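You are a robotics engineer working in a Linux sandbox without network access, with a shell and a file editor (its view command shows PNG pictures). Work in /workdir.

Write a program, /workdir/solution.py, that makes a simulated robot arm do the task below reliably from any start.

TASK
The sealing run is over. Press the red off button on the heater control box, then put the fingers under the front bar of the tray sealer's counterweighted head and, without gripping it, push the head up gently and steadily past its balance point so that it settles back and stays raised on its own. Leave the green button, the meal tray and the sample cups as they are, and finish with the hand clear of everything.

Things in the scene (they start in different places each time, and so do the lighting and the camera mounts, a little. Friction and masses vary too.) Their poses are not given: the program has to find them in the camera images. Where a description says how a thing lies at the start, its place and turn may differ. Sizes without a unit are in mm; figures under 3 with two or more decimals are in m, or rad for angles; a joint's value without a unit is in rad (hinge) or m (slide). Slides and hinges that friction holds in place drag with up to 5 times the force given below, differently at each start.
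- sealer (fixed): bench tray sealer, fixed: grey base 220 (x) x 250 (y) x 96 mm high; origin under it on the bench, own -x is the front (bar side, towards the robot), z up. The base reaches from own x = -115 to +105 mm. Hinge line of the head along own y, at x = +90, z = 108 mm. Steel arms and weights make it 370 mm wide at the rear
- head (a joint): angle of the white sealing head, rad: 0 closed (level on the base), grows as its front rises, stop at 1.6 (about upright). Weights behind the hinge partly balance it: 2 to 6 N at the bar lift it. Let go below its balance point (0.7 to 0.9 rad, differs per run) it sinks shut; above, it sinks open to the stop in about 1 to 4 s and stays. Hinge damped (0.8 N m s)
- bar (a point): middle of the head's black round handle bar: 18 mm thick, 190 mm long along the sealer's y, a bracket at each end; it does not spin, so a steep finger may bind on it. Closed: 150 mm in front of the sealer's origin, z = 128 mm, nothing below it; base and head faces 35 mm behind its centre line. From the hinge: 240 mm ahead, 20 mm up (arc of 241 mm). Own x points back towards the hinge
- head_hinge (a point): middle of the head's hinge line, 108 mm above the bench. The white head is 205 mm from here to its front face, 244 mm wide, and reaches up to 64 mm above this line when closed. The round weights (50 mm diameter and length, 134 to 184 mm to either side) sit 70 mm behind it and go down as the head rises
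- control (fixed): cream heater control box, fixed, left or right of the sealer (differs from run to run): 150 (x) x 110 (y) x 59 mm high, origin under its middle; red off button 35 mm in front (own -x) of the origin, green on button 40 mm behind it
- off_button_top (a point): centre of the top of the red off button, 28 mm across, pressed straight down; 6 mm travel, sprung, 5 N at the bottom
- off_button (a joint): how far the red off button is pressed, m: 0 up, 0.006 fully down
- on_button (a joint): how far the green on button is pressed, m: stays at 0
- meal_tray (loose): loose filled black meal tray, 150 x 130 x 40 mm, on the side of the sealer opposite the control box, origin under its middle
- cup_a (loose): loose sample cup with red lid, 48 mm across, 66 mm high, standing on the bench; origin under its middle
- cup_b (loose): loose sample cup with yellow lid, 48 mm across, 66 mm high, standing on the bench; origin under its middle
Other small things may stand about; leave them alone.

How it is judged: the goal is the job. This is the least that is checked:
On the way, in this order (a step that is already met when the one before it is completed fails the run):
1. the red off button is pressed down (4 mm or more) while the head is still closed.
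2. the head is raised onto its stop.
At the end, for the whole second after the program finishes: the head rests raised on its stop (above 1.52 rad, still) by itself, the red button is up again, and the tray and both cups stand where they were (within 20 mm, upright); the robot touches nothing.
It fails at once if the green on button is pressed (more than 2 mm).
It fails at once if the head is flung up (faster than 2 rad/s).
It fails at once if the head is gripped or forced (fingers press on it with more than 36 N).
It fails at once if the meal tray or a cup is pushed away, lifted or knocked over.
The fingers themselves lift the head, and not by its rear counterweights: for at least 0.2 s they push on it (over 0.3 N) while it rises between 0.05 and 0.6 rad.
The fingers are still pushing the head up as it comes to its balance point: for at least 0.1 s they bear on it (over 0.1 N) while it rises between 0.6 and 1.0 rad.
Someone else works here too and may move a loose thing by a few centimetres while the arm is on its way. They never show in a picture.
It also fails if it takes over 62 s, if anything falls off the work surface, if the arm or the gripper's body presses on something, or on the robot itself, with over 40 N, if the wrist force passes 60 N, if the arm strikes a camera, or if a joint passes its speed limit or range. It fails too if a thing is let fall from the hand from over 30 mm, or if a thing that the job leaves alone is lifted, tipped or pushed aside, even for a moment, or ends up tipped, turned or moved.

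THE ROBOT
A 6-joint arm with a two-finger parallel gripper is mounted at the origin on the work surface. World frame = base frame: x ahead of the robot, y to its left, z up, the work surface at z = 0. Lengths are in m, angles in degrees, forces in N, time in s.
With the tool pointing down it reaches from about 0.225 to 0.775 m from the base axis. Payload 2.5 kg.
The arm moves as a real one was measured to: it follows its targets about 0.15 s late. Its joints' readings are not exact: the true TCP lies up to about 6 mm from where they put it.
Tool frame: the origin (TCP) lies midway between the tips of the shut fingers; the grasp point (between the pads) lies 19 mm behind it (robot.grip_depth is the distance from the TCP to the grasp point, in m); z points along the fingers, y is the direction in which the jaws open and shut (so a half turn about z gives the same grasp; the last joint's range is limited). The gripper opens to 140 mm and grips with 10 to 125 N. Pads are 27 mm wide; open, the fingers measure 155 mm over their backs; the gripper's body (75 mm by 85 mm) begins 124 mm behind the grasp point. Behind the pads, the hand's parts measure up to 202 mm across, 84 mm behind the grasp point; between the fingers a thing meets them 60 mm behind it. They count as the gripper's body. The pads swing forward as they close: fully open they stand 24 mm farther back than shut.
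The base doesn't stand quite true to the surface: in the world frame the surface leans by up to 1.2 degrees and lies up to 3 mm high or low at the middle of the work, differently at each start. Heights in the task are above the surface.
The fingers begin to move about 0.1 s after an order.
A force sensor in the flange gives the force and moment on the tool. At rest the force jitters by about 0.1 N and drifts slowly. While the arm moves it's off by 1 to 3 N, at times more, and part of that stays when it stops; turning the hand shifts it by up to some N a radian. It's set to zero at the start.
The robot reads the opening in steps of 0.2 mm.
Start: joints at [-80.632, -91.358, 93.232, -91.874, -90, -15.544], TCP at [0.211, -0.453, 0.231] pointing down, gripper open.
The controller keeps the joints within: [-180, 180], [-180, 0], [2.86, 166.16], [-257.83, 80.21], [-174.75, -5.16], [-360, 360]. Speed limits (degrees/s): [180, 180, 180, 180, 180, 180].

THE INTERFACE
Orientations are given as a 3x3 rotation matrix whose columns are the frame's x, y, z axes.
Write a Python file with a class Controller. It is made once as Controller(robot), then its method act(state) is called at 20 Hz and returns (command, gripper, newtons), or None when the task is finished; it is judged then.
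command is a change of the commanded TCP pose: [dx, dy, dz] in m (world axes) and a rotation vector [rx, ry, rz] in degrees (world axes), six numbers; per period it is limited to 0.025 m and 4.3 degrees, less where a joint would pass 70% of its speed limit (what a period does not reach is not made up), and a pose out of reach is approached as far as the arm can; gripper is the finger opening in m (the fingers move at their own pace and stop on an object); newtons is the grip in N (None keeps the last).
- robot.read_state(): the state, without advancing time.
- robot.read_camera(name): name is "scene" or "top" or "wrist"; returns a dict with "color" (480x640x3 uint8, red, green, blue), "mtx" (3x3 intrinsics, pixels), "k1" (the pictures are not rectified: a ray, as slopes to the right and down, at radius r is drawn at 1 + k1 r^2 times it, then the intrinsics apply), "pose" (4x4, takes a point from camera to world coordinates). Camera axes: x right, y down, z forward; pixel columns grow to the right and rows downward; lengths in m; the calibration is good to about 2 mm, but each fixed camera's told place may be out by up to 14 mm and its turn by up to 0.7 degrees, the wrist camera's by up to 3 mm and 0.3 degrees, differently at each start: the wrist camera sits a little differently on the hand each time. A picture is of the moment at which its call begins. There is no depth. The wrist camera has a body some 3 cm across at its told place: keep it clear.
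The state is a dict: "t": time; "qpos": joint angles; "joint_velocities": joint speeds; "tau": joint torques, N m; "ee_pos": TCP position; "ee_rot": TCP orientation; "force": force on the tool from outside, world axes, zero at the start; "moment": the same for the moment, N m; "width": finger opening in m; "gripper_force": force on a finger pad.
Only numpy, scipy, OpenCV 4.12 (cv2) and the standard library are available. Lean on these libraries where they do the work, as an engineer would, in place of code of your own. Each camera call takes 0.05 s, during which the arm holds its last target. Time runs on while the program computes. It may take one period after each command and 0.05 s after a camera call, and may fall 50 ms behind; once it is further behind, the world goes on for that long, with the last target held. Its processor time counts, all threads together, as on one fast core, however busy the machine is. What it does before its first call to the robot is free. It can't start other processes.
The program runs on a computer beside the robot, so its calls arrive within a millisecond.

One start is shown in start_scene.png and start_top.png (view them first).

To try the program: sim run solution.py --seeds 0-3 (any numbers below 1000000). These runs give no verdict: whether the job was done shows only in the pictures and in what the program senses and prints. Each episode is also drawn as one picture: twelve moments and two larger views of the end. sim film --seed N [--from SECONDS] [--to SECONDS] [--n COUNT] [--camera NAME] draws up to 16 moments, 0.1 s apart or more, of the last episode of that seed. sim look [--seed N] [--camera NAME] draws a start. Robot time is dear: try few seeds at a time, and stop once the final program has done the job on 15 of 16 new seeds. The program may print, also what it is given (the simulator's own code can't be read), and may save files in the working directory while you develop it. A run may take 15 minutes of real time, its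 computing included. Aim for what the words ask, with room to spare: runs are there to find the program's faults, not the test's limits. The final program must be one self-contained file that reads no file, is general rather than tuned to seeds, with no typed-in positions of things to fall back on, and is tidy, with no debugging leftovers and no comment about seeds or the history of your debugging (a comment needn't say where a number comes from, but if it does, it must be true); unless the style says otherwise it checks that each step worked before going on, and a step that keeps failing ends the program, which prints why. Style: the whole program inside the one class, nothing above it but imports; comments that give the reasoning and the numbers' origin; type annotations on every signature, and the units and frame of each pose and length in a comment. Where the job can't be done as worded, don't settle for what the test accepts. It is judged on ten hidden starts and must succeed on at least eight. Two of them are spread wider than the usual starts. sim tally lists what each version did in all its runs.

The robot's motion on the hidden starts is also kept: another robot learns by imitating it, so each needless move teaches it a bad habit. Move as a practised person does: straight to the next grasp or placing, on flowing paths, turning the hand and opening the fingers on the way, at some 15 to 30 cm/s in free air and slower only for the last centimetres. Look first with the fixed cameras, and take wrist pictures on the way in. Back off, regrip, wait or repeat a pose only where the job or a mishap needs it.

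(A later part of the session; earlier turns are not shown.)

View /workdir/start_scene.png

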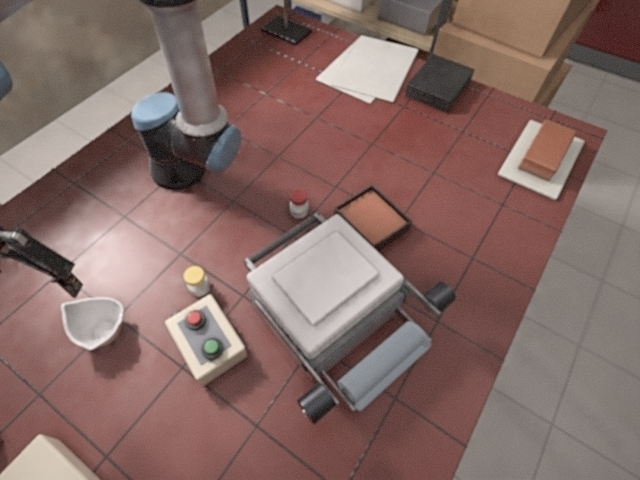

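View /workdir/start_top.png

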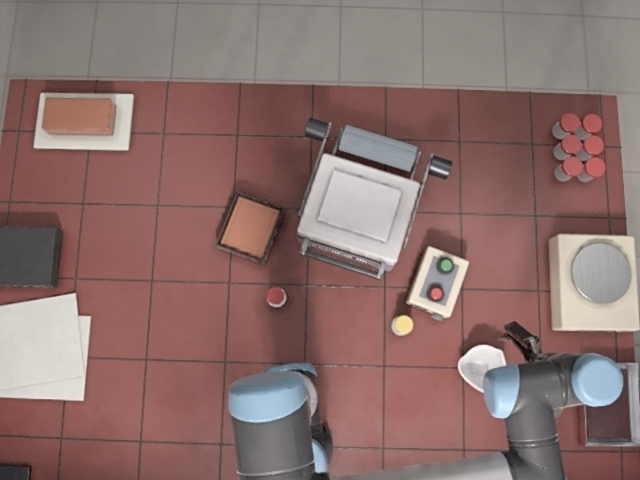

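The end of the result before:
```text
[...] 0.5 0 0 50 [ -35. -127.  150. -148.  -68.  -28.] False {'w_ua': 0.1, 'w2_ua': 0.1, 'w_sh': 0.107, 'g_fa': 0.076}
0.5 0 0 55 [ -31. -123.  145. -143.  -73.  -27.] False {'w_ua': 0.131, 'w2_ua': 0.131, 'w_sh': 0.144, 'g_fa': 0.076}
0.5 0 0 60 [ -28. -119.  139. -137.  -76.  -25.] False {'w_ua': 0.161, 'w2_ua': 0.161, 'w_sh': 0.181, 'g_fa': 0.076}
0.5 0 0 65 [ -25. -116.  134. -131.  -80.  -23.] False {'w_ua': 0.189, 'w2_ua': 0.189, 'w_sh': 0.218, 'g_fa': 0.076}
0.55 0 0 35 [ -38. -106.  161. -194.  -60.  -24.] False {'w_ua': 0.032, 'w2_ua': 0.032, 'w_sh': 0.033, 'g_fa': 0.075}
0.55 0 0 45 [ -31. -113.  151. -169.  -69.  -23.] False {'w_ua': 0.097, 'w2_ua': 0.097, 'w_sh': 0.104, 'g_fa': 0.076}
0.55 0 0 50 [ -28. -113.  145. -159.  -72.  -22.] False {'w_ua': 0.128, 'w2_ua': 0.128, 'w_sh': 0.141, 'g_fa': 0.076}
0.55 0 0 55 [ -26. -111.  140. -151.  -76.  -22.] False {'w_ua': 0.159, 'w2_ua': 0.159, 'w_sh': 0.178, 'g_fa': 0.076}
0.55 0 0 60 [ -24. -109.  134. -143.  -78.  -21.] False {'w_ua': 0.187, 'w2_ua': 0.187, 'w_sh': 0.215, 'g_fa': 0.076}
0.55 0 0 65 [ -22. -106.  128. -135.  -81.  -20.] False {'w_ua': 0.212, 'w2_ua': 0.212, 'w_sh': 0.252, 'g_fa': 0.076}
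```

```bash
cd /workdir; cat > coarse.py <<'E'
import pickle,cv2,numpy as np,time
def proj(c,P):
    T=c['pose'];q=(P-T[:3,3])@T[:3,:3];xy=q[...,:2]/q[...,2:];xy=xy*(1+c['k1']*(xy**2).sum(-1,keepdims=True))
    return xy*np.diag(c['mtx'])[:2]+c['mtx'][:2,2]
def rz(a): return np.array([[np.cos(a),-np.sin(a),0],[np.sin(a),np.cos(a),0],[0,0,1]])
SEAL=[(-.115,.09,-.122,.122,(215,210,208)),(.105,.16,-.095,.095,(135,145,155)),(.115,.165,.134,.184,(60,60,60)),(.115,.165,-.184,-.134,(60,60,60)),(-.168,-.15,-.095,.095,(70,65,65))]
BOX=[(-.075,.075,-.055,.055,(215,205,180)),(-.058,.058,-.03,.03,(130,130,135)),(-.048,-.022,-.013,.013,(205,85,85)),(.027,.053,-.013,.013,(85,155,100))]
def find(c,parts,z,half,px=.005):
    x,y=np.meshgrid(np.arange(.15,1.05,px),np.arange(-.6,.6,px),indexing='ij')
    im=cv2.remap(cv2.GaussianBlur(c['color'],(0,0),1),proj(c,np.stack([x,y,x*0+z],-1)).astype('f4'),None,cv2.INTER_LINEAR,borderMode=cv2.BORDER_REPLICATE)
    bg=np.median(im.reshape(-1,3),0);n=int(half/px);g=np.mgrid[-n:n+1,-n:n+1].transpose(1,2,0)*px
    best=(-1,)
    for a in np.radians(np.arange(-54,55,6)):
        o=g@rz(a)[:2,:2];t=np.zeros(g.shape[:2]+(3,),'u1')+bg.astype('u1')
        for x0,x1,y0,y1,col in parts: t[(o[...,0]>x0)&(o[...,0]<x1)&(o[...,1]>y0)&(o[...,1]<y1)]=col
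        _,s,_,(j,i)=cv2.minMaxLoc(cv2.matchTemplate(im,t,cv2.TM_CCOEFF_NORMED))
        if s>best[0]:best=(s,x[i+n,j+n],y[i+n,j+n],a)
    return np.array(best)
if __name__=='__main__':
  for k in range(12):
    c=pickle.load(open(f'data/s{k}.pkl','rb'))['top'];t=time.process_time()
    s=find(c,SEAL,.165,.19);b=find(c,BOX,.062,.095)
    print(k,s.round(3),b.round(3),((b[1:3]-s[1:3])@rz(s[3])[:2,:2]).round(3),(s[1:3]-.15*rz(s[3])[:2,0]).round(3),time.process_time()-t)
E
python3 coarse.py
cat > explore.py <<'E'
import sys,pickle;sys.path.insert(0,'/workdir')
import numpy as np
from coarse import *
from scipy.spatial.transform import Rotation as Ro
def hand(yaw,al):
    d=np.array([np.cos(al),0,-np.sin(al)]);n=np.array([np.sin(al),0,np.cos(al)])
    return rz(yaw)@np.c_[n,np.cross(d,n),d]
class Controller:
    def __init__(s,r): s.r=r;s.g=s.run();s.log=[];s.pics=[]
    def act(s,st):
        s.st=st;s.log.append((st,getattr(s,'p',None)));return next(s.g,None)
    def go(s,q,T,pics=()):
        p0=s.p.copy();n=int(T*20)
        for i in range(1,n+1):
            if i in pics: s.pics.append((s.st,s.r.read_camera('wrist')))
            u=min(1,i/(n-10));u=u*u*(3-2*u);p=p0+(q-p0)*u
            c=np.r_[p[:3]-s.p[:3],Ro.from_matrix(hand(*p[3:])@hand(*s.p[3:]).T).as_rotvec(degrees=True)];s.p=p
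            yield c,0.,20
        s.pics.append((s.st,s.r.read_camera('wrist')));print(s.p.round(4),s.st['ee_pos'].round(4),s.st['force'].round(1),s.st['width'],s.st['t'])
    def run(s):
        c=s.r.read_camera('top');S=find(c,SEAL,.165,.19);B=find(c,BOX,.062,.095)
        R=s.st['ee_rot'];s.p=np.r_[s.st['ee_pos'],np.arctan2(R[1,0],R[0,0]),np.pi/2]
        b=np.r_[B[1:3],0]+rz(B[3])@[-.035,0,0];o=np.r_[S[1:3],0]
        yield from s.go(np.r_[b+[0,0,.22],S[3],np.pi/2],3.5,(25,32,39,46))
        yield from s.go(np.r_[o+rz(S[3])@[-.21,0,.21],S[3],1.15],2.8,(20,27,34))
        yield from s.go(np.r_[o+rz(S[3])@[-.21,0,.16],S[3],1.05],1.2)
        pickle.dump((S,B,s.pics,s.log),open(f'/workdir/ex_{S[1]:.3f}.pkl','wb'))
E
sim run explore.py --seeds 5-5;sim run explore.py --seeds 1-1; ls
```

```text
0 [ 0.838  0.61   0.02  -0.105] [ 0.835  0.475 -0.205 -0.105] [-0.111 -0.238] [0.461 0.036] 0.43736373000000006
1 [ 0.911  0.655 -0.01   0.209] [ 0.792  0.6   -0.28   0.105] [-0.11  -0.253] [ 0.508 -0.041] 0.4281586119999998
2 [ 0.881  0.665  0.005 -0.419] [ 0.849  0.46  -0.165 -0.524] [-0.118 -0.239] [0.528 0.066] 0.32942519599999986
3 [0.87  0.61  0.05  0.314] [ 0.828  0.585 -0.22   0.209] [-0.107 -0.249] [0.467 0.004] 0.43255587200000023
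4 [ 0.833  0.6    0.    -0.209] [ 0.799  0.455 -0.215 -0.314] [-0.097 -0.24 ] [0.453 0.031] 0.3302965760000003
5 [0.898 0.585 0.105 0.314] [0.795 0.41  0.31  0.209] [-0.103  0.249] [0.442 0.059] 0.3734258559999999
6 [ 0.873  0.58   0.045 -0.209] [ 0.82   0.54   0.31  -0.209] [-0.094  0.251] [0.433 0.076] 0.30238879600000024
7 [ 0.844  0.57  -0.06  -0.314] [ 0.821  0.405 -0.265 -0.209] [-0.094 -0.246] [ 0.427 -0.014] 0.44818850899999996
8 [ 0.875  0.62  -0.07  -0.314] [ 0.859  0.61   0.19  -0.314] [-0.09   0.244] [ 0.477 -0.024] 0.3438638349999996
9 [ 0.863  0.61  -0.055  0.209] [0.836 0.475 0.175 0.209] [-0.084  0.253] [ 0.463 -0.086] 0.37798447700000004
10 [ 0.86   0.645 -0.025 -0.314] [ 0.819  0.475 -0.225 -0.209] [-0.1   -0.243] [0.502 0.021] 0.3003575449999998
11 [ 0.866  0.635 -0.03  -0.209] [ 0.819  0.58   0.235 -0.314] [-0.109  0.248] [0.488 0.001] 0.39756092800000076
seed 5: ran (9.4 s, 0.05 s of it while the program computed)
  peaks (forces smoothed over 0.04 s; joint_speed as a share of its limit): {'wrist_N': 2.28, 'joint_speed': 0.4}
  printed:
    [0.3758 0.3027 0.22   0.3142 1.5708] [0.3758 0.3027 0.22  ] [-1.5 -4.4 -0.4] 0.0 3.8
    [0.3853 0.0401 0.21   0.3142 1.15  ] [0.3853 0.0401 0.21  ] [-3.1 -3.8 -1.5] 0.0 6.8
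    [0.3853 0.0401 0.16   0.3142 1.05  ] [0.3853 0.0401 0.16  ] [-4.3 -4.5 -2.3] 0.0 8.05
seed 5 drawn, picture: /workdir/pics/film_13_5.png
1 run
seed 1: ran (9.4 s, 0.05 s of it while the program computed)
  peaks (forces smoothed over 0.04 s; joint_speed as a share of its limit): {'wrist_N': 1.16, 'joint_speed': 0.18}
  printed:
    [ 0.5652 -0.2837  0.22    0.2094  1.5708] [ 0.5652 -0.2837  0.22  ] [ 2.2  7.  -0.6] 0.0 3.8
    [ 0.4496 -0.0537  0.21    0.2094  1.15  ] [ 0.4496 -0.0537  0.21  ] [0.6 6.1 1.3] 0.0 6.8
    [ 0.4496 -0.0537  0.16    0.2094  1.05  ] [ 0.4496 -0.0537  0.16  ] [-0.2  5.8  2.7] 0.0 8.05
seed 1 drawn, picture: /workdir/pics/film_14_1.png
1 run
coarse.py
data
ex_0.585.pkl
ex_0.655.pkl
explore.py
grab.py
ik.py
kin.py
mont.py
pics
start_scene.png
start_top.png
z.py
```

```bash
cd /workdir; cat > v.py <<'E'
import pickle,cv2,numpy as np
for f in ('0.585','0.655'):
    S,B,pics,log=pickle.load(open(f'ex_{f}.pkl','rb'))
    ims=[c['color'][:,:,::-1] for _,c in pics][1:10]
    cv2.imwrite(f'pics/w{f}.png',np.vstack([np.hstack(ims[i*3:i*3+3]) for i in range(3)]))
cv2.imwrite('pics/big.png',cv2.resize(ims[-1],None,fx=2.5,fy=2.5,interpolation=cv2.INTER_CUBIC))
for st,p in log[:75]: print(round(st['t'],3),st['ee_pos'].round(4),None if p is None else p.round(4),st['force'].round(1),round(st['width'],3))
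E
python3 v.py
```

View /workdir/pics/w0.585.png

View /workdir/pics/w0.655.png

View /workdir/pics/big.png

```text
0.0 [ 0.2106 -0.4535  0.2312] None [0. 0. 0.] 0.14
0.15 [ 0.2106 -0.4535  0.2312] [ 0.2109 -0.4533  0.2312 -1.1349  1.5708] [0. 0. 0.] 0.14
0.2 [ 0.2107 -0.4534  0.2312] [ 0.2118 -0.4529  0.2312 -1.1316  1.5708] [-0.1 -0.2 -0.3] 0.14
0.25 [ 0.211  -0.4533  0.2312] [ 0.2132 -0.4523  0.2311 -1.1262  1.5708] [-0.3  0.  -1.1] 0.13
0.3 [ 0.2116 -0.453   0.2312] [ 0.2151 -0.4513  0.2311 -1.1189  1.5708] [-0.2  0.7 -0.1] 0.118
0.35 [ 0.2127 -0.4525  0.2311] [ 0.2176 -0.4501  0.231  -1.1095  1.5708] [0.1 0.6 0.1] 0.105
0.4 [ 0.2143 -0.4517  0.2311] [ 0.2205 -0.4487  0.2309 -1.0983  1.5708] [0.1 0.2 0.6] 0.093
0.45 [ 0.2163 -0.4508  0.231 ] [ 0.224  -0.4471  0.2308 -1.0853  1.5708] [-0.5  0.5  0.5] 0.08
0.5 [ 0.2189 -0.4495  0.2309] [ 0.2279 -0.4452  0.2307 -1.0706  1.5708] [-0.4  0.9  0.7] 0.068
0.55 [ 0.222  -0.4481  0.2308] [ 0.2322 -0.4432  0.2305 -1.0543  1.5708] [0.2 1.1 0.5] 0.055
0.6 [ 0.2255 -0.4464  0.2307] [ 0.2369 -0.4409  0.2304 -1.0363  1.5708] [ 0.3  0.6 -0.5] 0.043
0.65 [ 0.2294 -0.4445  0.2306] [ 0.242  -0.4385  0.2302 -1.0169  1.5708] [ 0.2  1.  -1. ] 0.03
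0.7 [ 0.2338 -0.4425  0.2305] [ 0.2475 -0.4358  0.23   -0.9961  1.5708] [ 0.1 -0.  -1.7] 0.018
0.75 [ 0.2386 -0.4402  0.2303] [ 0.2533 -0.433   0.2298 -0.9739  1.5708] [ 0.4  1.5 -2.3] 0.005
0.8 [ 0.2438 -0.4377  0.2302] [ 0.2595 -0.4301  0.2297 -0.9504  1.5708] [-0.2 -0.2 -0. ] 0.0
0.85 [ 0.2493 -0.4351  0.23  ] [ 0.266  -0.4269  0.2294 -0.9258  1.5708] [-0.4 -0.  -0.2] 0.0
0.9 [ 0.2552 -0.4323  0.2298] [ 0.2728 -0.4237  0.2292 -0.9     1.5708] [0.4 1.4 0.3] 0.0
0.95 [ 0.2615 -0.4293  0.2296] [ 0.2799 -0.4203  0.229  -0.8732  1.5708] [ 0.6  1.2 -0. ] 0.0
1.0 [ 0.268  -0.4262  0.2294] [ 0.2872 -0.4168  0.2288 -0.8454  1.5708] [0.3 0.1 1.5] 0.0
1.05 [ 0.2748 -0.4229  0.2292] [ 0.2948 -0.4132  0.2285 -0.8167  1.5708] [-0.4  0.5  0.9] 0.0
1.1 [ 0.2819 -0.4195  0.229 ] [ 0.3025 -0.4095  0.2283 -0.7872  1.5708] [-0.4  1.  -0.5] 0.0
1.15 [ 0.2893 -0.416   0.2287] [ 0.3105 -0.4056  0.228  -0.7569  1.5708] [-0.5  0.6 -2.2] 0.0
1.2 [ 0.2969 -0.4124  0.2285] [ 0.3187 -0.4017  0.2278 -0.726   1.5708] [ 0.9  1.4 -0.5] 0.0
1.25 [ 0.3047 -0.4087  0.2282] [ 0.327  -0.3978  0.2275 -0.6945  1.5708] [1.2 1.4 0.6] 0.0
1.3 [ 0.3127 -0.4049  0.228 ] [ 0.3354 -0.3937  0.2273 -0.6624  1.5708] [0.4 1.8 2.2] 0.0
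1.4 [ 0.3273 -0.3978  0.2275] [ 0.344  -0.3896  0.227  -0.6299  1.5708] [ 2.6  2.1 -0.5] 0.0
1.45 [ 0.333  -0.395   0.2273] [ 0.3527 -0.3855  0.2267 -0.597   1.5708] [ 2.4  2.8 -0.8] 0.0
1.5 [ 0.3397 -0.3918  0.2271] [ 0.3614 -0.3813  0.2264 -0.5639  1.5708] [ 0.9  1.8 -0.6] 0.0
1.55 [ 0.3472 -0.3883  0.2269] [ 0.3702 -0.377   0.2262 -0.5305  1.5708] [1.1 3.2 0.1] 0.0
1.6 [ 0.3554 -0.3844  0.2267] [ 0.379  -0.3728  0.2259 -0.4969  1.5708] [ 0.5  4.1 -1.4] 0.0
1.65 [ 0.3638 -0.3804  0.2264] [ 0.3879 -0.3686  0.2256 -0.4633  1.5708] [ 0.6  4.2 -0.7] 0.0
1.7 [ 0.3725 -0.3763  0.2261] [ 0.3968 -0.3643  0.2253 -0.4297  1.5708] [ 0.4  1.7 -0.7] 0.0
1.8 [ 0.3881 -0.3687  0.2256] [ 0.4056 -0.3601  0.225  -0.3961  1.5708] [1.1 4.3 1. ] 0.0
1.85 [ 0.3942 -0.3657  0.2254] [ 0.4144 -0.3559  0.2248 -0.3627  1.5708] [2.  3.6 2.4] 0.0
1.9 [ 0.4011 -0.3625  0.2252] [ 0.4232 -0.3517  0.2245 -0.3295  1.5708] [2.3 3.2 1.1] 0.0
1.95 [ 0.4088 -0.3588  0.225 ] [ 0.4318 -0.3475  0.2242 -0.2967  1.5708] [ 3.1  4.2 -0.9] 0.0
2.0 [ 0.4169 -0.3549  0.2248] [ 0.4404 -0.3434  0.2239 -0.2642  1.5708] [ 1.9  3.8 -0.5] 0.0
2.05 [ 0.4253 -0.3509  0.2245] [ 0.4488 -0.3394  0.2237 -0.2321  1.5708] [2.1 3.8 0.1] 0.0
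2.1 [ 0.4338 -0.3469  0.2242] [ 0.4571 -0.3354  0.2234 -0.2006  1.5708] [ 1.9  4.3 -0.2] 0.0
2.2 [ 0.4488 -0.3396  0.2237] [ 0.4653 -0.3315  0.2232 -0.1696  1.5708] [ 3.6  5.  -1.4] 0.0
2.25 [ 0.4546 -0.3368  0.2235] [ 0.4733 -0.3277  0.2229 -0.1394  1.5708] [ 3.4  5.3 -0.8] 0.0
2.3 [ 0.461  -0.3337  0.2233] [ 0.481  -0.324   0.2227 -0.1099  1.5708] [2.7 4.8 0.3] 0.0
2.35 [ 0.468  -0.3304  0.2231] [ 0.4886 -0.3203  0.2224 -0.0812  1.5708] [2.3 5.  0.4] 0.0
2.4 [ 0.4754 -0.3269  0.2229] [ 0.4959 -0.3168  0.2222 -0.0534  1.5708] [2.3 3.8 1.3] 0.0
2.45 [ 0.4828 -0.3234  0.2227] [ 0.503  -0.3134  0.222  -0.0266  1.5708] [2.  3.6 0.1] 0.0
2.5 [ 0.4901 -0.3198  0.2224] [ 5.0980e-01 -3.1020e-01  2.2170e-01 -8.0000e-04  1.5708e+00] [ 2.5  5.8 -0.2] 0.0
2.6 [ 0.5028 -0.3136  0.222 ] [ 0.5163 -0.3071  0.2215  0.0239  1.5708] [ 1.7  6.2 -0. ] 0.0
2.65 [ 0.5076 -0.3114  0.2218] [ 0.5225 -0.3041  0.2213  0.0473  1.5708] [2.  5.3 1. ] 0.0
2.7 [ 0.5127 -0.3089  0.2217] [ 0.5283 -0.3013  0.2212  0.0695  1.5708] [1.4 4.7 0.9] 0.0
2.75 [ 0.5182 -0.3063  0.2215] [ 0.5338 -0.2987  0.221   0.0904  1.5708] [2.2 5.  1.2] 0.0
2.8 [ 0.5239 -0.3036  0.2214] [ 0.5389 -0.2962  0.2208  0.1098  1.5708] [1.6 5.4 1.1] 0.0
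2.85 [ 0.5294 -0.301   0.2212] [ 0.5437 -0.294   0.2207  0.1277  1.5708] [2.5 5.3 0.3] 0.0
2.9 [ 0.5346 -0.2984  0.221 ] [ 0.548  -0.2919  0.2205  0.1441  1.5708] [ 0.9  6.5 -0.3] 0.0
2.95 [ 0.5396 -0.296   0.2208] [ 0.5518 -0.2901  0.2204  0.1588  1.5708] [0.3 5.3 0.5] 0.0
3.0 [ 0.5441 -0.2938  0.2207] [ 0.5553 -0.2884  0.2203  0.1718  1.5708] [ 0.8  5.5 -0.3] 0.0
3.05 [ 0.5483 -0.2918  0.2205] [ 0.5582 -0.287   0.2202  0.183   1.5708] [ 1.9  4.9 -0.8] 0.0
3.1 [ 0.552  -0.29    0.2204] [ 0.5607 -0.2858  0.2201  0.1923  1.5708] [ 1.4  6.1 -0.4] 0.0
3.15 [ 0.5553 -0.2884  0.2203] [ 0.5626 -0.2849  0.2201  0.1997  1.5708] [2.3 6.6 0.4] 0.0
3.2 [ 0.5581 -0.287   0.2202] [ 0.564  -0.2842  0.22    0.2051  1.5708] [ 2.9  6.3 -0.5] 0.0
3.25 [ 0.5605 -0.2859  0.2201] [ 0.5649 -0.2838  0.22    0.2083  1.5708] [ 2.9  7.  -1.3] 0.0
3.3 [ 0.5623 -0.2851  0.2201] [ 0.5652 -0.2837  0.22    0.2094  1.5708] [ 1.1  6.  -0.2] 0.0
3.35 [ 0.5635 -0.2844  0.22  ] [ 0.5652 -0.2837  0.22    0.2094  1.5708] [ 0.8  5.8 -0.3] 0.0
3.4 [ 0.5643 -0.2841  0.22  ] [ 0.5652 -0.2837  0.22    0.2094  1.5708] [1.4 6.1 0.7] 0.0
3.45 [ 0.5647 -0.2839  0.22  ] [ 0.5652 -0.2837  0.22    0.2094  1.5708] [1.3 6.9 0.4] 0.0
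3.5 [ 0.565  -0.2838  0.22  ] [ 0.5652 -0.2837  0.22    0.2094  1.5708] [ 1.8  6.9 -0.4] 0.0
3.55 [ 0.5651 -0.2837  0.22  ] [ 0.5652 -0.2837  0.22    0.2094  1.5708] [ 2.3  7.2 -0.3] 0.0
3.6 [ 0.5651 -0.2837  0.22  ] [ 0.5652 -0.2837  0.22    0.2094  1.5708] [ 2.2  6.9 -0.7] 0.0
3.65 [ 0.5652 -0.2837  0.22  ] [ 0.5652 -0.2837  0.22    0.2094  1.5708] [ 2.   6.8 -0.5] 0.0
3.7 [ 0.5652 -0.2837  0.22  ] [ 0.5652 -0.2837  0.22    0.2094  1.5708] [ 2.1  6.7 -0.5] 0.0
3.75 [ 0.5652 -0.2837  0.22  ] [ 0.5652 -0.2837  0.22    0.2094  1.5708] [ 2.3  6.9 -0.6] 0.0
3.8 [ 0.5652 -0.2837  0.22  ] [ 0.5652 -0.2837  0.22    0.2094  1.5708] [ 2.2  7.  -0.6] 0.0
3.9 [ 0.5652 -0.2837  0.22  ] [ 0.565  -0.2833  0.22    0.2094  1.5702] [ 1.8  7.1 -0.4] 0.0
3.95 [ 0.5652 -0.2836  0.22  ] [ 0.5646 -0.2824  0.2199  0.2094  1.5685] [ 2.   6.7 -0.7] 0.0
4.0 [ 0.565  -0.2833  0.22  ] [ 0.5638 -0.2809  0.2199  0.2094  1.5657] [ 1.7  6.8 -0.7] 0.0
4.05 [ 0.5646 -0.2826  0.2198] [ 0.5627 -0.2787  0.2198  0.2094  1.5618] [ 1.6  6.8 -0.4] 0.0
```

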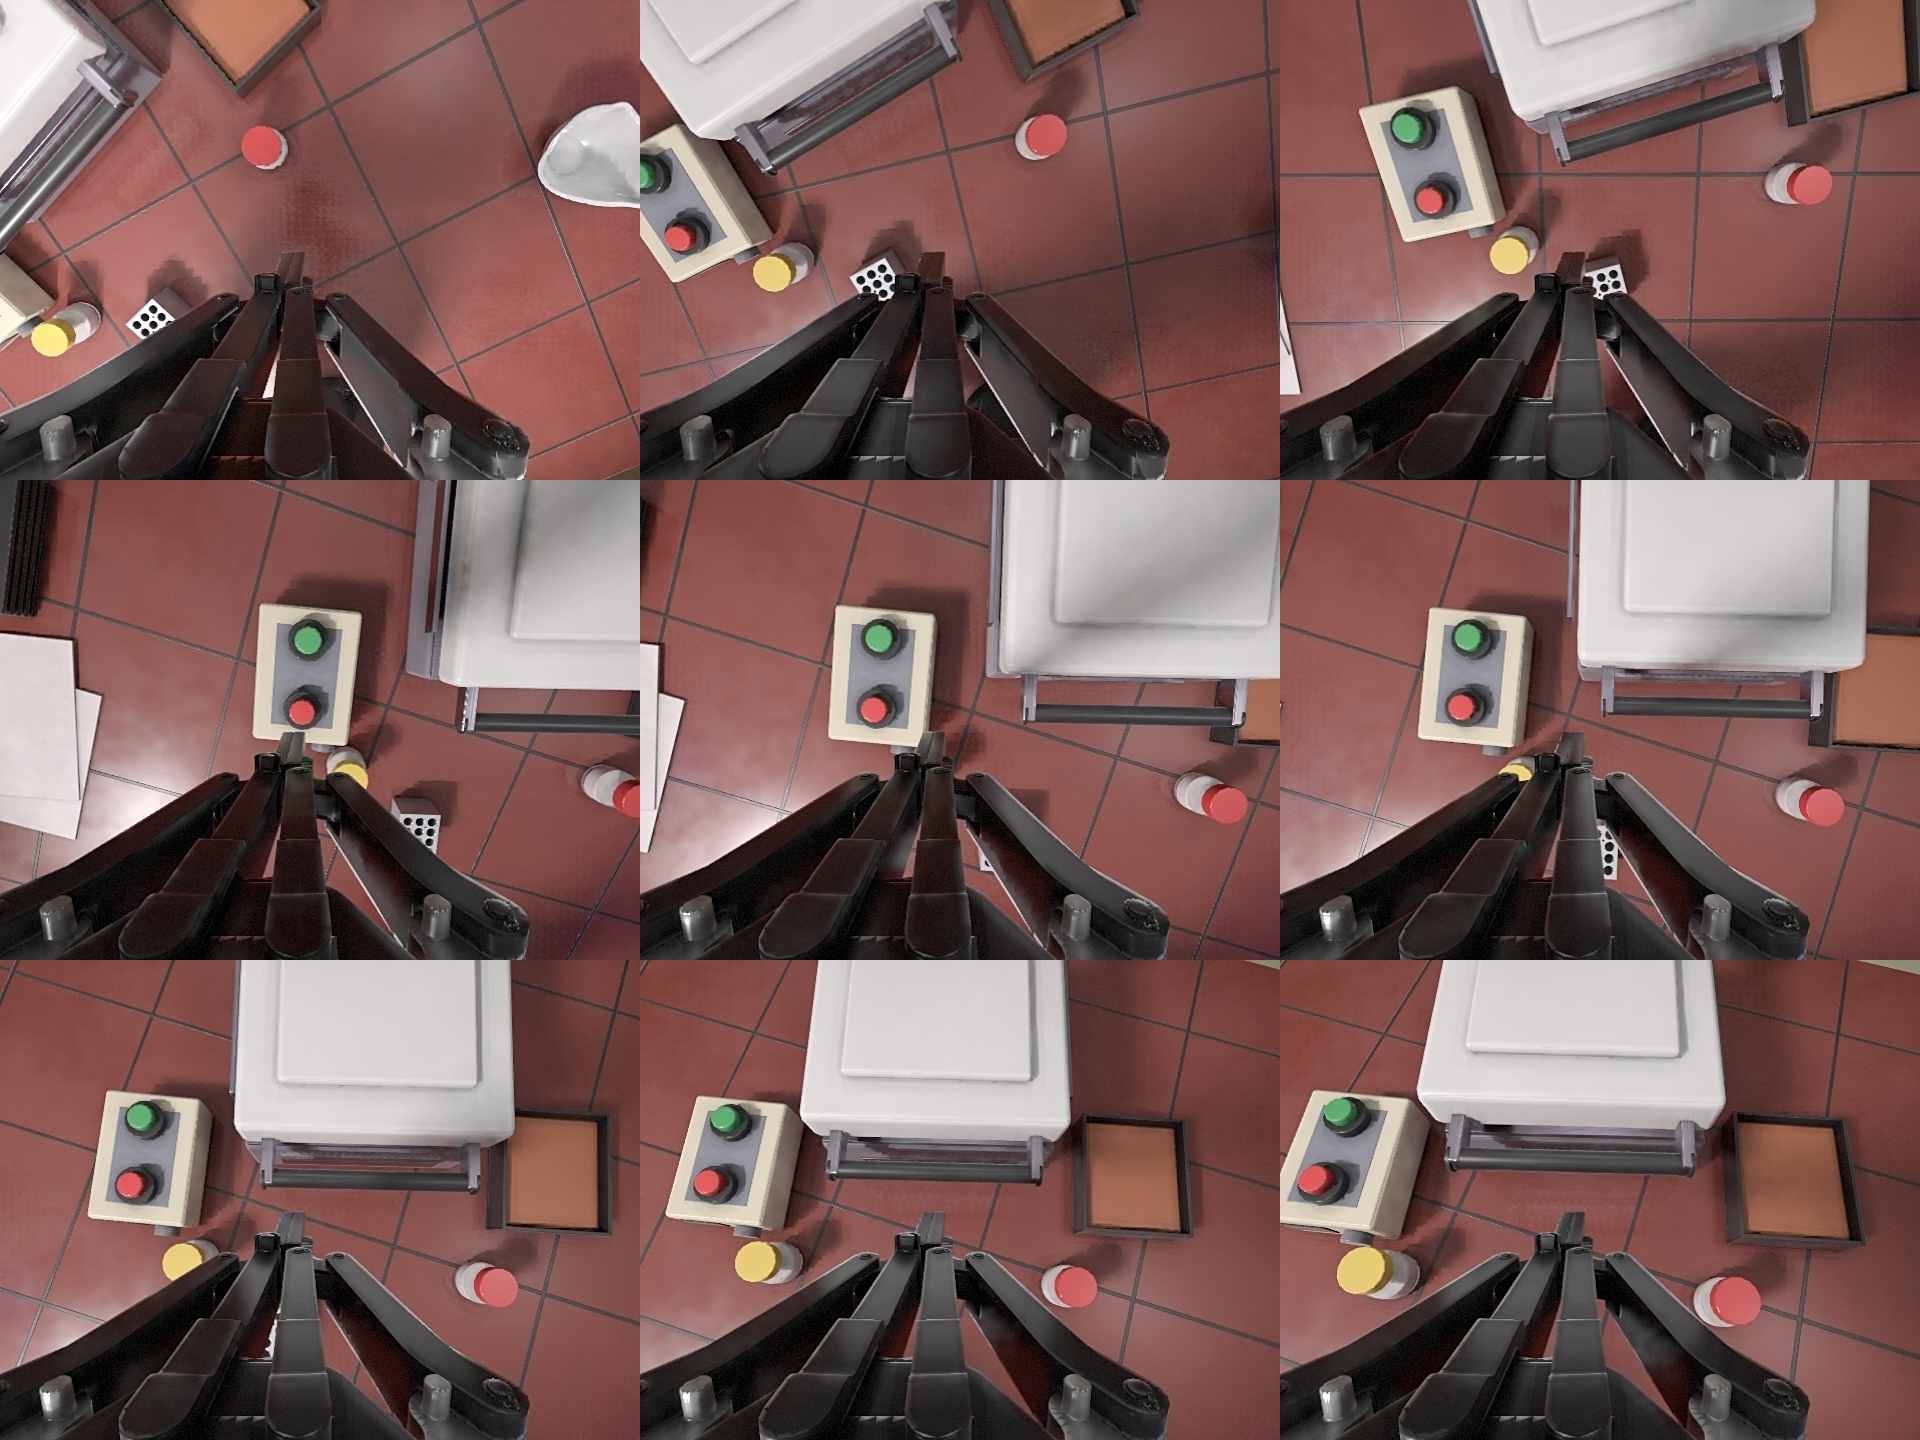

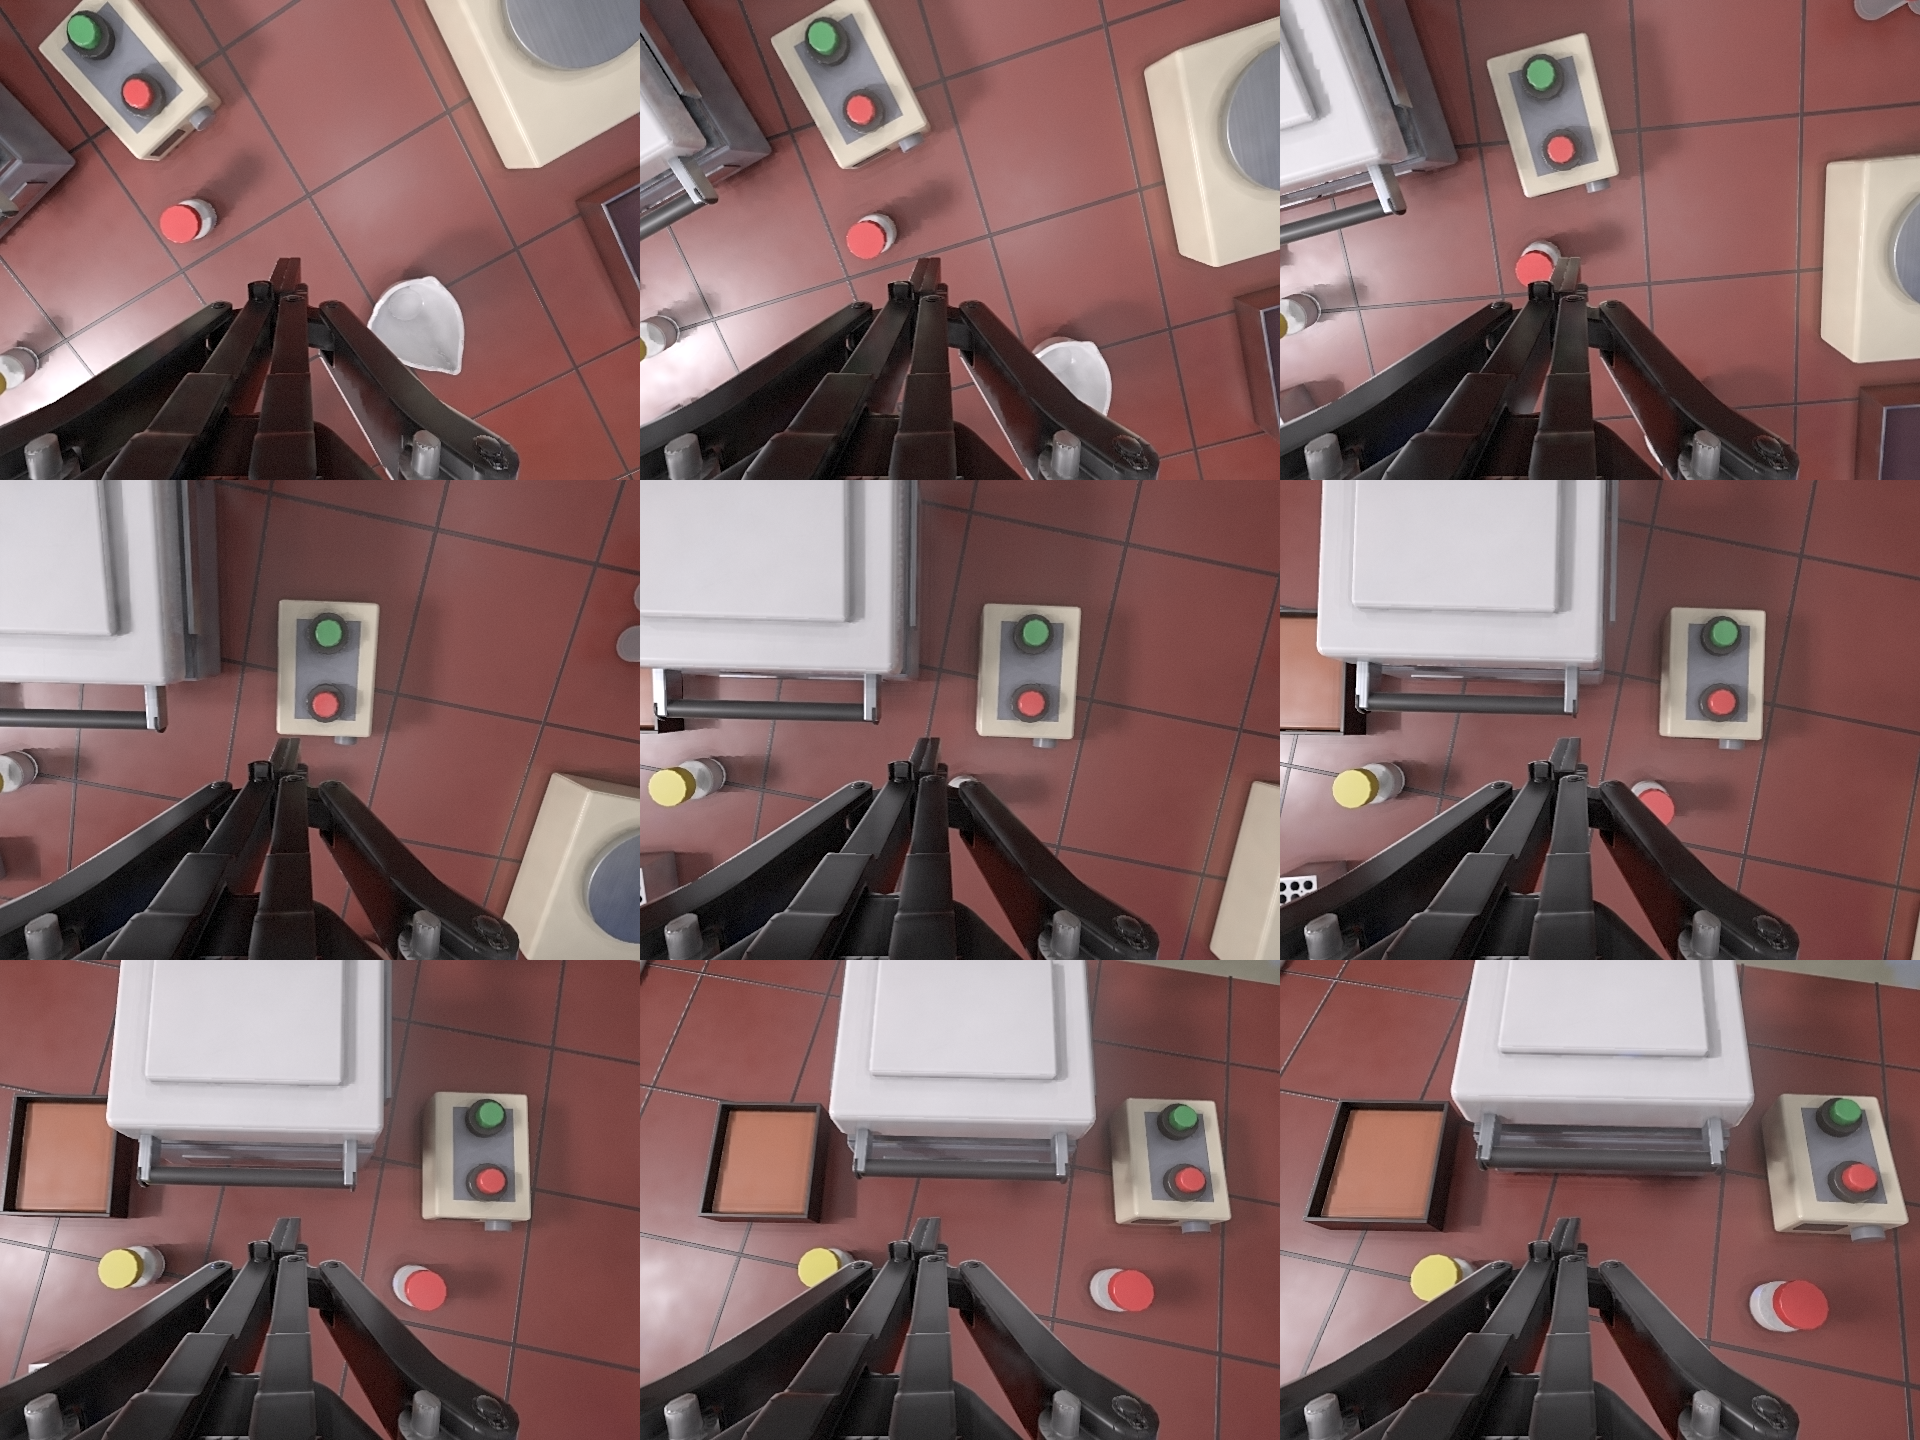

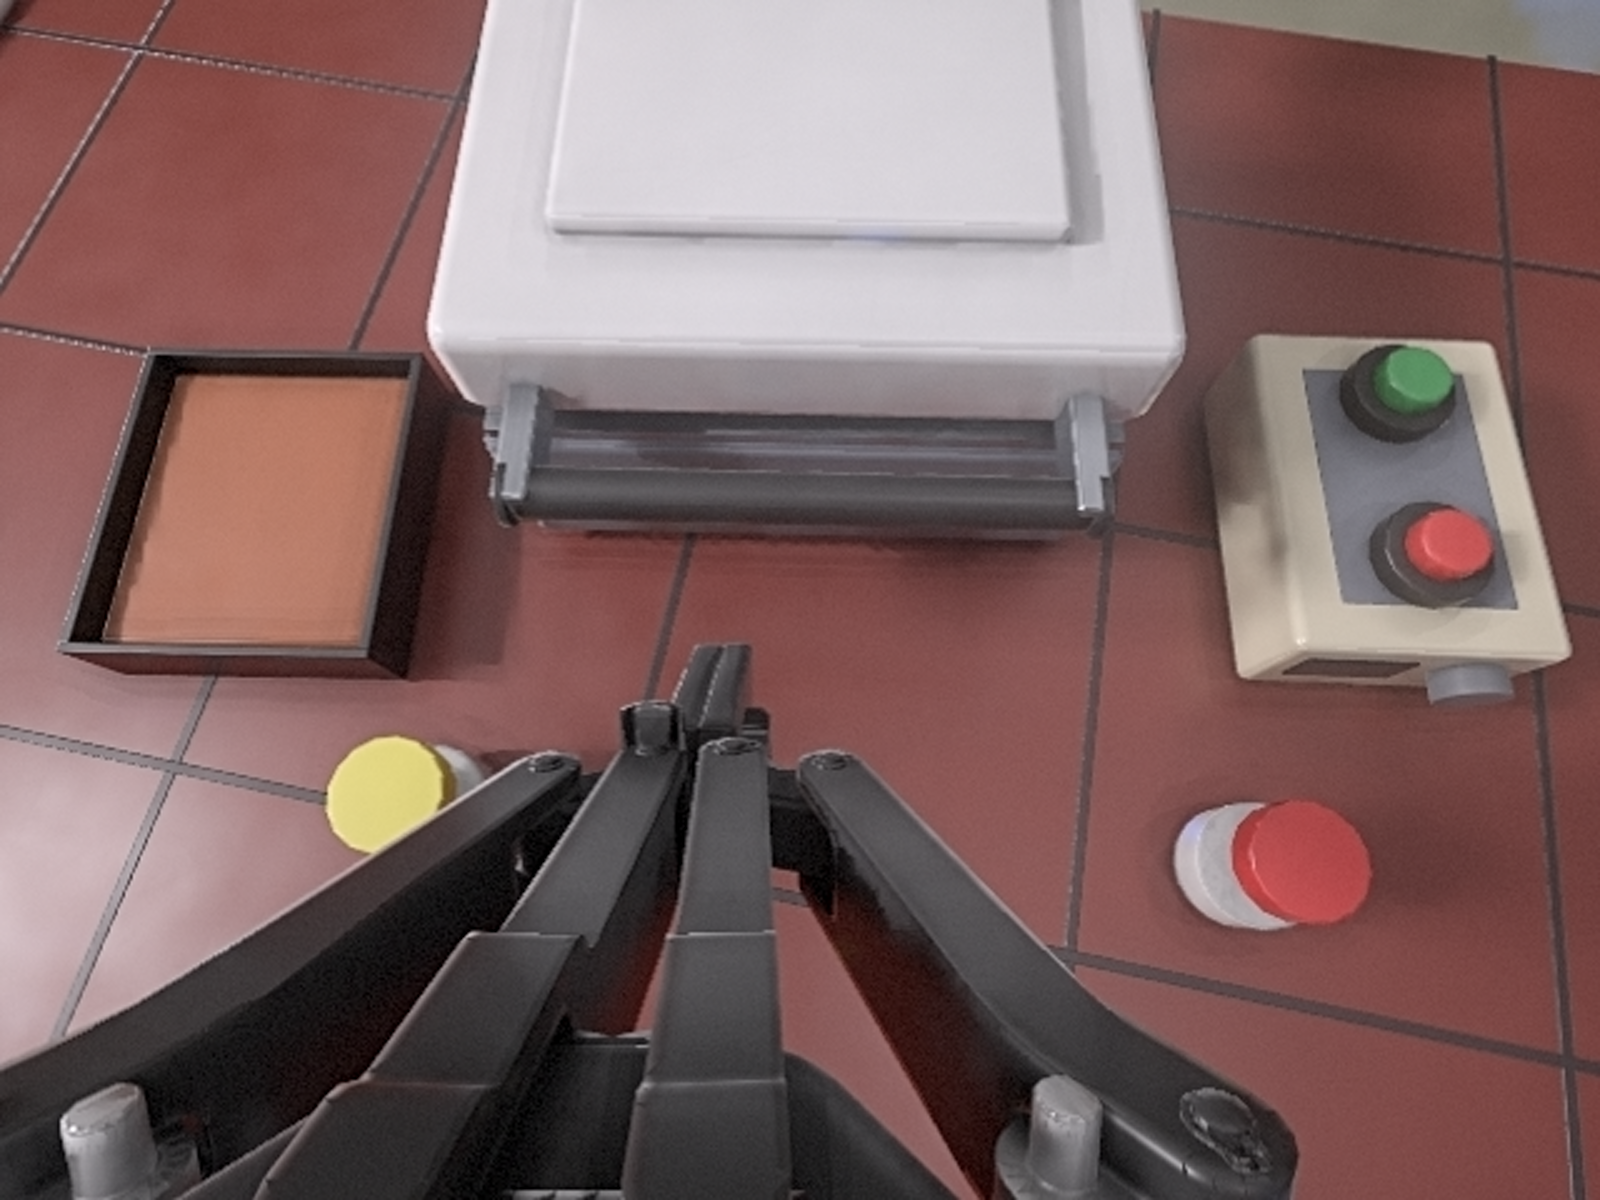

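```bash
cd /workdir; cat > cal.py <<'E'
from coarse import *
from scipy.optimize import least_squares
from scipy.ndimage import map_coordinates, gaussian_filter1d
def disc(c,guess,col,reach):
    px=.001;n=int((reach+.024)/px);g=np.mgrid[-n:n+1,-n:n+1].transpose(1,2,0)*px
    P=guess+np.dstack([g,g[...,0]*0]);im=cv2.remap(c['color'],proj(c,P).astype('f4'),None,cv2.INTER_LINEAR).astype('f4')
    f=(im[...,col]-np.delete(im,col,2).max(2)).clip(0)
    r=np.hypot(*np.mgrid[-24:25,-24:25]);k=(r<14).astype('f4')
    _,s,_,(j,i)=cv2.minMaxLoc(cv2.matchTemplate(f,k,cv2.TM_CCOEFF_NORMED));return s,P[i+24,j+24]
def tri(rays):
    A=[np.eye(3)-np.outer(d,d) for c,d in rays];return np.linalg.solve(sum(A),sum(a@c for a,(c,d) in zip(A,rays)))
def u(v):return v/np.linalg.norm(v)
for f in ('0.585','0.655'):
    S,B,pics,log=pickle.load(open(f'ex_{f}.pkl','rb'))
    b=np.r_[B[1:3],.078];R=rz(B[3]);rg=[];rr=[]
    for st,c in pics:
        s,g=disc(c,b+R@[.04,0,0],1,.05);s2,r=disc(c,g-R@[.075,0,0],0,.025)
        print(round(s,2),g.round(4),round(s2,2),r.round(4),np.linalg.norm(g-r).round(4))
        C=c['pose'][:3,3]
        if min(s,s2)>.8: rg.append((C,u(g-C)));rr.append((C,u(r-C)))
    print(tri(rg),tri(rr))
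    o=np.r_[S[1:3],0]+np.r_[tri(rr)[:2]-(b-R@[.035,0,0])[:2],0];R=rz(S[3]);ims=[]
    for st,c in pics[5:10]:
        x,y=np.meshgrid(np.arange(-.02,-.2,-.0005),np.arange(.17,-.17,-.0005),indexing='ij')
        ims.append(cv2.remap(c['color'],proj(c,o+np.stack([x,y,x*0+.128],-1)@R.T).astype('f4'),None,cv2.INTER_LINEAR)[:,:,::-1].copy())
        for xx in(-.141,-.159,-.115):cv2.line(ims[-1],(0,int((-.02-xx)/.0005)),(100,int((-.02-xx)/.0005)),(0,255,255))
        print(((c['pose'][:3,3]-o)@R).round(3))
    cv2.imwrite(f'pics/r{f}.png',np.vstack(ims))
cv2.imwrite('pics/r.png',np.hstack([cv2.imread(f'pics/r{f}.png') for f in ('0.585','0.655')]))
E
python3 cal.py
```

View /workdir/pics/r.png

```text
0.0 [0.3991 0.2683 0.078 ] 0.0 [0.3048 0.2757 0.078 ] 0.0947
0.0 [0.3991 0.2683 0.078 ] 0.44 [0.3148 0.2477 0.078 ] 0.0868
0.72 [0.4421 0.3093 0.078 ] 0.92 [0.3718 0.3027 0.078 ] 0.0707
0.94 [0.4471 0.3193 0.078 ] 0.94 [0.3738 0.3027 0.078 ] 0.0752
0.95 [0.4491 0.3193 0.078 ] 0.95 [0.3758 0.3027 0.078 ] 0.0752
0.95 [0.4491 0.3193 0.078 ] 0.95 [0.3758 0.3027 0.078 ] 0.0752
0.94 [0.4481 0.3193 0.078 ] 0.95 [0.3748 0.3027 0.078 ] 0.0752
0.93 [0.4471 0.3193 0.078 ] 0.94 [0.3738 0.3027 0.078 ] 0.0752
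0.91 [0.4461 0.3193 0.078 ] 0.93 [0.3728 0.3027 0.078 ] 0.0752
0.9 [0.4461 0.3203 0.078 ] 0.92 [0.3728 0.3037 0.078 ] 0.0752
[0.44762183 0.31972448 0.07747074] [0.37412903 0.30312583 0.07731526]
[-0.114  0.161  0.449]
[-0.152  0.105  0.45 ]
[-0.189  0.05   0.448]
[-0.236 -0.019  0.444]
[-0.259 -0.019  0.39 ]
0.43 [ 0.6338 -0.2998  0.078 ] 0.93 [ 0.5742 -0.3037  0.078 ] 0.0597
0.93 [ 0.6478 -0.2918  0.078 ] 0.94 [ 0.5752 -0.3047  0.078 ] 0.0737
0.95 [ 0.6488 -0.2928  0.078 ] 0.94 [ 0.5762 -0.3047  0.078 ] 0.0735
0.95 [ 0.6498 -0.2928  0.078 ] 0.94 [ 0.5772 -0.3057  0.078 ] 0.0737
0.95 [ 0.6518 -0.2938  0.078 ] 0.94 [ 0.5792 -0.3067  0.078 ] 0.0737
0.95 [ 0.6508 -0.2928  0.078 ] 0.95 [ 0.5782 -0.3047  0.078 ] 0.0735
0.95 [ 0.6498 -0.2908  0.078 ] 0.94 [ 0.5782 -0.3037  0.078 ] 0.0727
0.94 [ 0.6498 -0.2908  0.078 ] 0.93 [ 0.5772 -0.3027  0.078 ] 0.0735
0.92 [ 0.6488 -0.2888  0.078 ] 0.91 [ 0.5772 -0.3017  0.078 ] 0.0727
0.91 [ 0.6478 -0.2888  0.078 ] 0.9 [ 0.5752 -0.3007  0.078 ] 0.0735
[ 0.65115332 -0.29215722  0.07383716] [ 0.57799591 -0.30474154  0.07364924]
[-0.129 -0.172  0.449]
[-0.165 -0.117  0.45 ]
[-0.201 -0.062  0.449]
[-0.246  0.006  0.444]
[-0.269  0.006  0.39 ]
```

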